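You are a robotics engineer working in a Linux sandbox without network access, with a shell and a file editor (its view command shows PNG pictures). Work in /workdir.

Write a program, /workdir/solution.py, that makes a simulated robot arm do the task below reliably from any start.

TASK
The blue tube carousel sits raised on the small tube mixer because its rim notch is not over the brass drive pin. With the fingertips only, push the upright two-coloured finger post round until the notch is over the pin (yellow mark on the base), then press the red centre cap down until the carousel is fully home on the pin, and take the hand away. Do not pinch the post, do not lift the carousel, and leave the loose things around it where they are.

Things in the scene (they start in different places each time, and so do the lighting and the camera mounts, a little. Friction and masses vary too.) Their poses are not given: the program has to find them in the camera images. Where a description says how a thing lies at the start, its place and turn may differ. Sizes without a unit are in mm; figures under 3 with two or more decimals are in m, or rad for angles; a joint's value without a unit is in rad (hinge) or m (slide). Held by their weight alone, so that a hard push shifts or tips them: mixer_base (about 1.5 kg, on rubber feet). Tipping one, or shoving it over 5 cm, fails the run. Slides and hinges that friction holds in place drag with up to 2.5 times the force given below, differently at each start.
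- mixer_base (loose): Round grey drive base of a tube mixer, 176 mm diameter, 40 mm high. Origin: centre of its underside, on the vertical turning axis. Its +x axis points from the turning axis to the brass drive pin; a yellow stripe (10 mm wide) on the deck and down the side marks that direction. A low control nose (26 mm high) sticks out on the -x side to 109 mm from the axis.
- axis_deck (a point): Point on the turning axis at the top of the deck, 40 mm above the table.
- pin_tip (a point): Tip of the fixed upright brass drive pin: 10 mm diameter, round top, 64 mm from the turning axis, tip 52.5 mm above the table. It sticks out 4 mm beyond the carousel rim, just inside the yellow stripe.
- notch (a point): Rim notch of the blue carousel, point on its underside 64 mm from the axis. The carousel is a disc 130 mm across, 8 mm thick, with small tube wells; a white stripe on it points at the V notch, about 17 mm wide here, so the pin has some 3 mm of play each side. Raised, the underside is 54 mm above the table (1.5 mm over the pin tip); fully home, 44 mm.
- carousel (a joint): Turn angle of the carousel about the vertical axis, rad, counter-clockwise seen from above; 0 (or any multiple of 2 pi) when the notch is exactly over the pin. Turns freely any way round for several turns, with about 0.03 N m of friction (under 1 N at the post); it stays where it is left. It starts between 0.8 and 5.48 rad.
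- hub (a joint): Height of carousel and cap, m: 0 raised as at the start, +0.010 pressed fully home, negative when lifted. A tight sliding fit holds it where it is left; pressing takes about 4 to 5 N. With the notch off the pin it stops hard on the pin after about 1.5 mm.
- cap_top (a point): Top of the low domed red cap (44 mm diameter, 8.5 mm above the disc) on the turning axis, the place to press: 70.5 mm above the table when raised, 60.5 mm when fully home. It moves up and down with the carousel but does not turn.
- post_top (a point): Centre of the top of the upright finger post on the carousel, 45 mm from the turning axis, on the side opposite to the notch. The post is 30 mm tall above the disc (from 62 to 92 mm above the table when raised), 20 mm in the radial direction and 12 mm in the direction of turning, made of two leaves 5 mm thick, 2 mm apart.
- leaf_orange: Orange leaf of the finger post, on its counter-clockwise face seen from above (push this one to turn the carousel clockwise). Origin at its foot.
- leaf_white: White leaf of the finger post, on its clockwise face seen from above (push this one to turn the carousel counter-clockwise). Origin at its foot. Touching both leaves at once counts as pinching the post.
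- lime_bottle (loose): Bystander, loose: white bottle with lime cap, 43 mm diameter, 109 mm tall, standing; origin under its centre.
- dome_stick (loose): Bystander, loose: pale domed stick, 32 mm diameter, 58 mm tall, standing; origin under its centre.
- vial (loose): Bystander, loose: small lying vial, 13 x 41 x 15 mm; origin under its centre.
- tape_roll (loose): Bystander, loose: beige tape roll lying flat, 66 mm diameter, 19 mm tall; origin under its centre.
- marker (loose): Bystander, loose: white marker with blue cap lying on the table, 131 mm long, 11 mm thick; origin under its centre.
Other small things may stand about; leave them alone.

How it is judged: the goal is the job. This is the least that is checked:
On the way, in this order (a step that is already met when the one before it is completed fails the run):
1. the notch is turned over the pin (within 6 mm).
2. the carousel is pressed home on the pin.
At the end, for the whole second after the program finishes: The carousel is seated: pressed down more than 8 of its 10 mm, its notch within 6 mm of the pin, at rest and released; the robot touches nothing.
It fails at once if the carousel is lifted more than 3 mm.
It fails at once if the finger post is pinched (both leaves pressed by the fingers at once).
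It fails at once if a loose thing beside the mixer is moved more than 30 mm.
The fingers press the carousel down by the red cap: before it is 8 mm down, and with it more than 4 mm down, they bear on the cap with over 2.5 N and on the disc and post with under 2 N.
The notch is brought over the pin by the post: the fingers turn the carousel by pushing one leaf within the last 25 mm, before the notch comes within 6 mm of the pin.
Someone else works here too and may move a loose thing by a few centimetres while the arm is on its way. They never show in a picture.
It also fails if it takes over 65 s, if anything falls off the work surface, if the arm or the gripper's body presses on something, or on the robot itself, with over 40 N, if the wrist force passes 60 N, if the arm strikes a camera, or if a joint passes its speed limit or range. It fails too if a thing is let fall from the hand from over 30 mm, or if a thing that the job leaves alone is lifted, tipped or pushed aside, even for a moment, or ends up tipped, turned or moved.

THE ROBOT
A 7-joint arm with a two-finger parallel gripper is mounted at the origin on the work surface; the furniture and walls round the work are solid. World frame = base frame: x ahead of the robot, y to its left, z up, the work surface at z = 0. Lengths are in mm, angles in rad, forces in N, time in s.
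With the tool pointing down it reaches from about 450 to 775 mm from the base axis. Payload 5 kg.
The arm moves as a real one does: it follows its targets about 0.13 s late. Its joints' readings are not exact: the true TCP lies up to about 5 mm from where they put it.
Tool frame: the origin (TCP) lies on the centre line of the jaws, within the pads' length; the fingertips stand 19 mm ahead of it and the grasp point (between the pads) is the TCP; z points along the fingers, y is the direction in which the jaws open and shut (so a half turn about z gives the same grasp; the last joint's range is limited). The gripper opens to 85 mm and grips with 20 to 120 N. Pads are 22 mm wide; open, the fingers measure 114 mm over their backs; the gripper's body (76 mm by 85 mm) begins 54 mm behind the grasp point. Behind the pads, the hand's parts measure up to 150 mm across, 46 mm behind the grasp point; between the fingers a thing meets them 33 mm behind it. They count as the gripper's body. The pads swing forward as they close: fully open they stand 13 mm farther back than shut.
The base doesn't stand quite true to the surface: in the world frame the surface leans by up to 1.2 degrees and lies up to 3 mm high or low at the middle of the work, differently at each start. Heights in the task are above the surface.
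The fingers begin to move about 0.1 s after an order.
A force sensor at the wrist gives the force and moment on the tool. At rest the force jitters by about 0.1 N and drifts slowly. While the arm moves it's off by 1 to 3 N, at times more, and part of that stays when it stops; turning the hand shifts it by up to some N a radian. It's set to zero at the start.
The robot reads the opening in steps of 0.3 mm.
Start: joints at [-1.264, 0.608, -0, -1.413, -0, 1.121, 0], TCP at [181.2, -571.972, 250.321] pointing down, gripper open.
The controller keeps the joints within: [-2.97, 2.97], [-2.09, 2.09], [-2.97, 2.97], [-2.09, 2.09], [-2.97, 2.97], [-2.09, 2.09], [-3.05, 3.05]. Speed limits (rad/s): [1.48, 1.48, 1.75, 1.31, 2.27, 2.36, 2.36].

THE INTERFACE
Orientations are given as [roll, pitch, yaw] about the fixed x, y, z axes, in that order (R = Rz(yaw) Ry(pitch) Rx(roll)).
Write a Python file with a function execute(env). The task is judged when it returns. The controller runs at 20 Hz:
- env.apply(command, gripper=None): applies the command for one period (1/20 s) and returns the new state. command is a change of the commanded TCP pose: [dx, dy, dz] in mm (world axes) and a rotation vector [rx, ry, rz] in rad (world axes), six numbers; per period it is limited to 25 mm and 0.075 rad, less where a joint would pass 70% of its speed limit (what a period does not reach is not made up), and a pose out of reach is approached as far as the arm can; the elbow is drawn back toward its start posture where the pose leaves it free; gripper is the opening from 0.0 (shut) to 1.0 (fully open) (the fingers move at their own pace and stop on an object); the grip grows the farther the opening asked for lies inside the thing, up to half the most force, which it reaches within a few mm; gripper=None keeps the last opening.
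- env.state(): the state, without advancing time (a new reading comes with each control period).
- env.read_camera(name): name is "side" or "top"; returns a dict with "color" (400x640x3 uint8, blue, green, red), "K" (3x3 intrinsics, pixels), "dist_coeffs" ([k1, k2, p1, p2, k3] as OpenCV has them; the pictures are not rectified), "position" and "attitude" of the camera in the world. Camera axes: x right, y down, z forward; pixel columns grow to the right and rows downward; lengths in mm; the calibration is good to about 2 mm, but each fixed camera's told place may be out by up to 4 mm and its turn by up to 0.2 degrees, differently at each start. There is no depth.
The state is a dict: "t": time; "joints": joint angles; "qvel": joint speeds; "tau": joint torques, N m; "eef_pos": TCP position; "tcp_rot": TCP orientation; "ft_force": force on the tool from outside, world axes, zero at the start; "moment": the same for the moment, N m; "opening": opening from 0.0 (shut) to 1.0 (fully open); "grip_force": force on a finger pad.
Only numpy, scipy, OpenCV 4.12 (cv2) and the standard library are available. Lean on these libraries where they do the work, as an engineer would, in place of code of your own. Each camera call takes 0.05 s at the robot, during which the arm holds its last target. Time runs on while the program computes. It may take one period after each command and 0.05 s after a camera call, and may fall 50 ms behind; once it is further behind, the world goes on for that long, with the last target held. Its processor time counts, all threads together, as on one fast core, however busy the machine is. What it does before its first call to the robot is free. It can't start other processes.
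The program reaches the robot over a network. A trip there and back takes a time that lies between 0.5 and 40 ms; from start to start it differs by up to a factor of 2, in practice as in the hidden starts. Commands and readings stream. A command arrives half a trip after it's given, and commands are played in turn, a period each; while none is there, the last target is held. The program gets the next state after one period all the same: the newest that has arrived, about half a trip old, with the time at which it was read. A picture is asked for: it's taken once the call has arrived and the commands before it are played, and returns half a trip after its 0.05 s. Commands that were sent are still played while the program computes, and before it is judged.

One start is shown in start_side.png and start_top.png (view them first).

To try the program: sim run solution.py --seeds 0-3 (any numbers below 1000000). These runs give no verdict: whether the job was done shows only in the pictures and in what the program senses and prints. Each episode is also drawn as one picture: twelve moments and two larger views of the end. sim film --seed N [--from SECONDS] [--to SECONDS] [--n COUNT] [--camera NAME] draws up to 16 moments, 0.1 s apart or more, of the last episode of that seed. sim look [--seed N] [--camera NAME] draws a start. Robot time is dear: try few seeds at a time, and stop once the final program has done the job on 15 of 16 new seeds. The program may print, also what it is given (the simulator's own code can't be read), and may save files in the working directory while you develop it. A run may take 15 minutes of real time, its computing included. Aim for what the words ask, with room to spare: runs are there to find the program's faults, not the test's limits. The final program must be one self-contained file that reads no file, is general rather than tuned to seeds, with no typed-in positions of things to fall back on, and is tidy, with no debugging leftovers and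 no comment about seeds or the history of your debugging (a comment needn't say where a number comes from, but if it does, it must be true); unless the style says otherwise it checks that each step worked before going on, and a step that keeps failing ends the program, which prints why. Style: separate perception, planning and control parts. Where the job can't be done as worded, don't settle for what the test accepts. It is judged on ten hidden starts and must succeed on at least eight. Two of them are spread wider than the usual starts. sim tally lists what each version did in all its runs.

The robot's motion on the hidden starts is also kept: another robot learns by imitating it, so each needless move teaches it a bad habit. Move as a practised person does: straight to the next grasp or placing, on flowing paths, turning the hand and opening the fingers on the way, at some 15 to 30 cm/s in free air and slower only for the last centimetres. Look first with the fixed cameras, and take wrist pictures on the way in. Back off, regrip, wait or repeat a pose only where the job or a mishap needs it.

View /workdir/start_side.png

View /workdir/start_top.png

```bash
cd /workdir; ls -la; sim --help; python -V; nproc
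```

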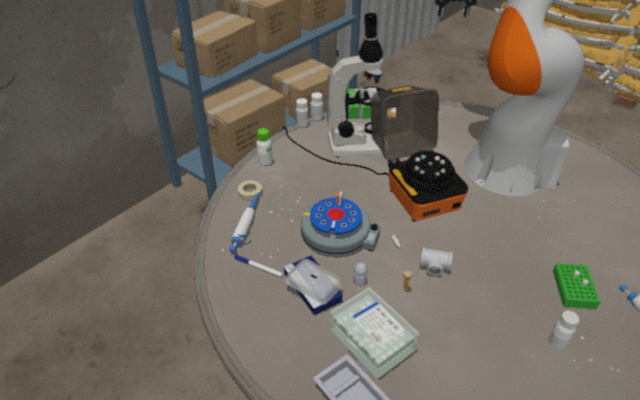

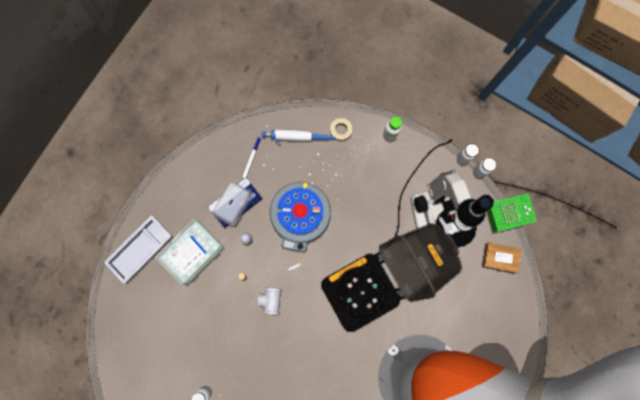

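```text
total 776
drwxr-xr-x  3 agent agent   4096 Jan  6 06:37 .
drwxr-xr-x 23 root  root    4096 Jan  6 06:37 ..
drwxr-xr-x  2 agent agent   4096 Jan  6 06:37 pics
-rw-r--r--  1 agent agent 406054 Jan  1  1970 start_side.png
-rw-r--r--  1 agent agent 369195 Jan  1  1970 start_top.png
usage: sim [-h] {run,look,film,tally} ...

positional arguments:
  {run,look,film,tally}

options:
  -h, --help            show this help message and exit
Python 3.13.15
4
```

```bash
cd /workdir; sim run --help; sim look --help; sim film --help; ls pics
cat > probe.py <<'E'
import numpy as np, pickle, os, time
def execute(env):
    s=env.state(); print(s)
    d={'s':s}
    for n in ('side','top'):
        d[n]=[env.read_camera(n) for _ in range(3)]
        print({k:v for k,v in d[n][0].items() if k!='color'})
    print(env.state()['t'])
    os.makedirs('data',exist_ok=True)
    pickle.dump(d,open('data/%d.pkl'%(time.time_ns()//1000),'wb'))
E
sim run probe.py --seeds 0
```

```text
usage: sim run [-h] [--seeds SEEDS] [--film] program

positional arguments:
  program

options:
  -h, --help     show this help message and exit
  --seeds SEEDS
  --film
usage: sim look [-h] [--seed SEED] [--camera CAMERA]

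options:
  -h, --help       show this help message and exit
  --seed SEED
  --camera CAMERA
usage: sim film [-h] [--seed SEED] [--from START] [--to STOP] [--n N]
                [--camera CAMERA]

options:
  -h, --help       show this help message and exit
  --seed SEED
  --from START
  --to STOP
  --n N
  --camera CAMERA
seed 0: ran (1.62 s)
  peaks (forces smoothed over 0.04 s; joint_speed as a share of its limit): {'wrist_N': 0.04, 'joint_speed': 0.0}
  printed:
    {'t': 0.0, 'joints': array([-1.26400537e+00,  6.07797164e-01,  1.01658220e-05, -1.41319770e+00,
           -4.59631979e-08,  1.12058698e+00,  9.95852227e-06]), 'qvel': array([-0.0038551 , -0.00134337, -0.00310957,  0.00035846,  0.0016946 ,
            0.0059222 ,  0.00063607]), 'tau': array([-1.57451050e-01, -5.78978755e+01, -6.05354281e-01,  2.39786715e+01,
           -6.52998434e-01, -1.59804271e-02,  6.14643309e-03]), 'eef_pos': array([ 181.20377024, -571.97594794,  250.32362502]), 'tcp_rot': array([-3.14158689e+00, -1.08140847e-05, -1.26400697e+00]), 'ft_force': array([0., 0., 0.]), 'moment': array([-0.00263328, -0.0017033 , -0.00396087]), 'grip_force': 0.0, 'opening': 1.001592505854801}
    {'K': array([[524.48873199,   0.        , 327.2598222 ],
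           [  0.        , 524.48873199, 199.54765772],
           [  0.        ,   0.        ,   1.        ]]), 'dist_coeffs': array([-0.04438097,  0.        ,  0.        ,  0.        ,  0.        ]), 'position': array([ 353.9630077 , 1313.15040853,  918.6702693 ]), 'attitude': array([-2.24706379,  0.01224557, -3.02301133])}
    {'K': array([[483.36490396,   0.        , 317.42418842],
           [  0.        , 483.36490396, 197.91465949],
           [  0.        ,   0.        ,   1.        ]]), 'dist_coeffs': array([-0.10346026,  0.        ,  0.        ,  0.        ,  0.        ]), 'position': array([ 293.25289051,  301.98944117, 1382.28699453]), 'attitude': array([-2.97946624,  0.00871877, -1.5667645 ])}
    0.325
1 run
```

```bash
cd /workdir; ls -R . | head -30; sim run probe.py --seeds 1-11 | grep -v -e array -e '\[' ; ls data pics
```

```text
.:
data
pics
probe.py
start_side.png
start_top.png

./data:
1799217445552224.pkl

./pics:
seed 1: ran (1.62 s)
  peaks (forces smoothed over 0.04 s; joint_speed as a share of its limit): {'wrist_N': 0.03, 'joint_speed': 0.0}
  printed:
    0.3167
seed 2: ran (1.62 s)
  peaks (forces smoothed over 0.04 s; joint_speed as a share of its limit): {'wrist_N': 0.02, 'joint_speed': 0.0}
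  printed:
    0.3167
seed 3: ran (1.62 s)
  peaks (forces smoothed over 0.04 s; joint_speed as a share of its limit): {'wrist_N': 0.03, 'joint_speed': 0.0}
  printed:
    0.3167
seed 4: ran (1.62 s)
  peaks (forces smoothed over 0.04 s; joint_speed as a share of its limit): {'wrist_N': 0.03, 'joint_speed': 0.0}
  printed:
    0.3167
seed 5: ran (1.62 s)
  peaks (forces smoothed over 0.04 s; joint_speed as a share of its limit): {'wrist_N': 0.02, 'joint_speed': 0.0}
  printed:
    0.3167
seed 6: ran (1.62 s)
  peaks (forces smoothed over 0.04 s; joint_speed as a share of its limit): {'wrist_N': 0.04, 'joint_speed': 0.0}
  printed:
    0.325
seed 7: ran (1.62 s)
  peaks (forces smoothed over 0.04 s; joint_speed as a share of its limit): {'wrist_N': 0.04, 'joint_speed': 0.0}
  printed:
    0.325
seed 8: ran (1.62 s)
  peaks (forces smoothed over 0.04 s; joint_speed as a share of its limit): {'wrist_N': 0.04, 'joint_speed': 0.0}
  printed:
    0.325
seed 9: ran (1.62 s)
  peaks (forces smoothed over 0.04 s; joint_speed as a share of its limit): {'wrist_N': 0.02, 'joint_speed': 0.0}
  printed:
    0.325
seed 10: ran (1.62 s)
  peaks (forces smoothed over 0.04 s; joint_speed as a share of its limit): {'wrist_N': 0.02, 'joint_speed': 0.0}
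  printed:
    0.325
seed 11: ran (1.62 s)
  peaks (forces smoothed over 0.04 s; joint_speed as a share of its limit): {'wrist_N': 0.03, 'joint_speed': 0.0}
  printed:
    0.3167
11 run
data:
1799217445552224.pkl
1799217456548081.pkl
1799217456585062.pkl
1799217456641404.pkl
1799217457849352.pkl
1799217464338359.pkl
1799217464390980.pkl
1799217464750853.pkl
1799217465679061.pkl
1799217470369610.pkl
1799217470657226.pkl
1799217470755438.pkl

pics:
```

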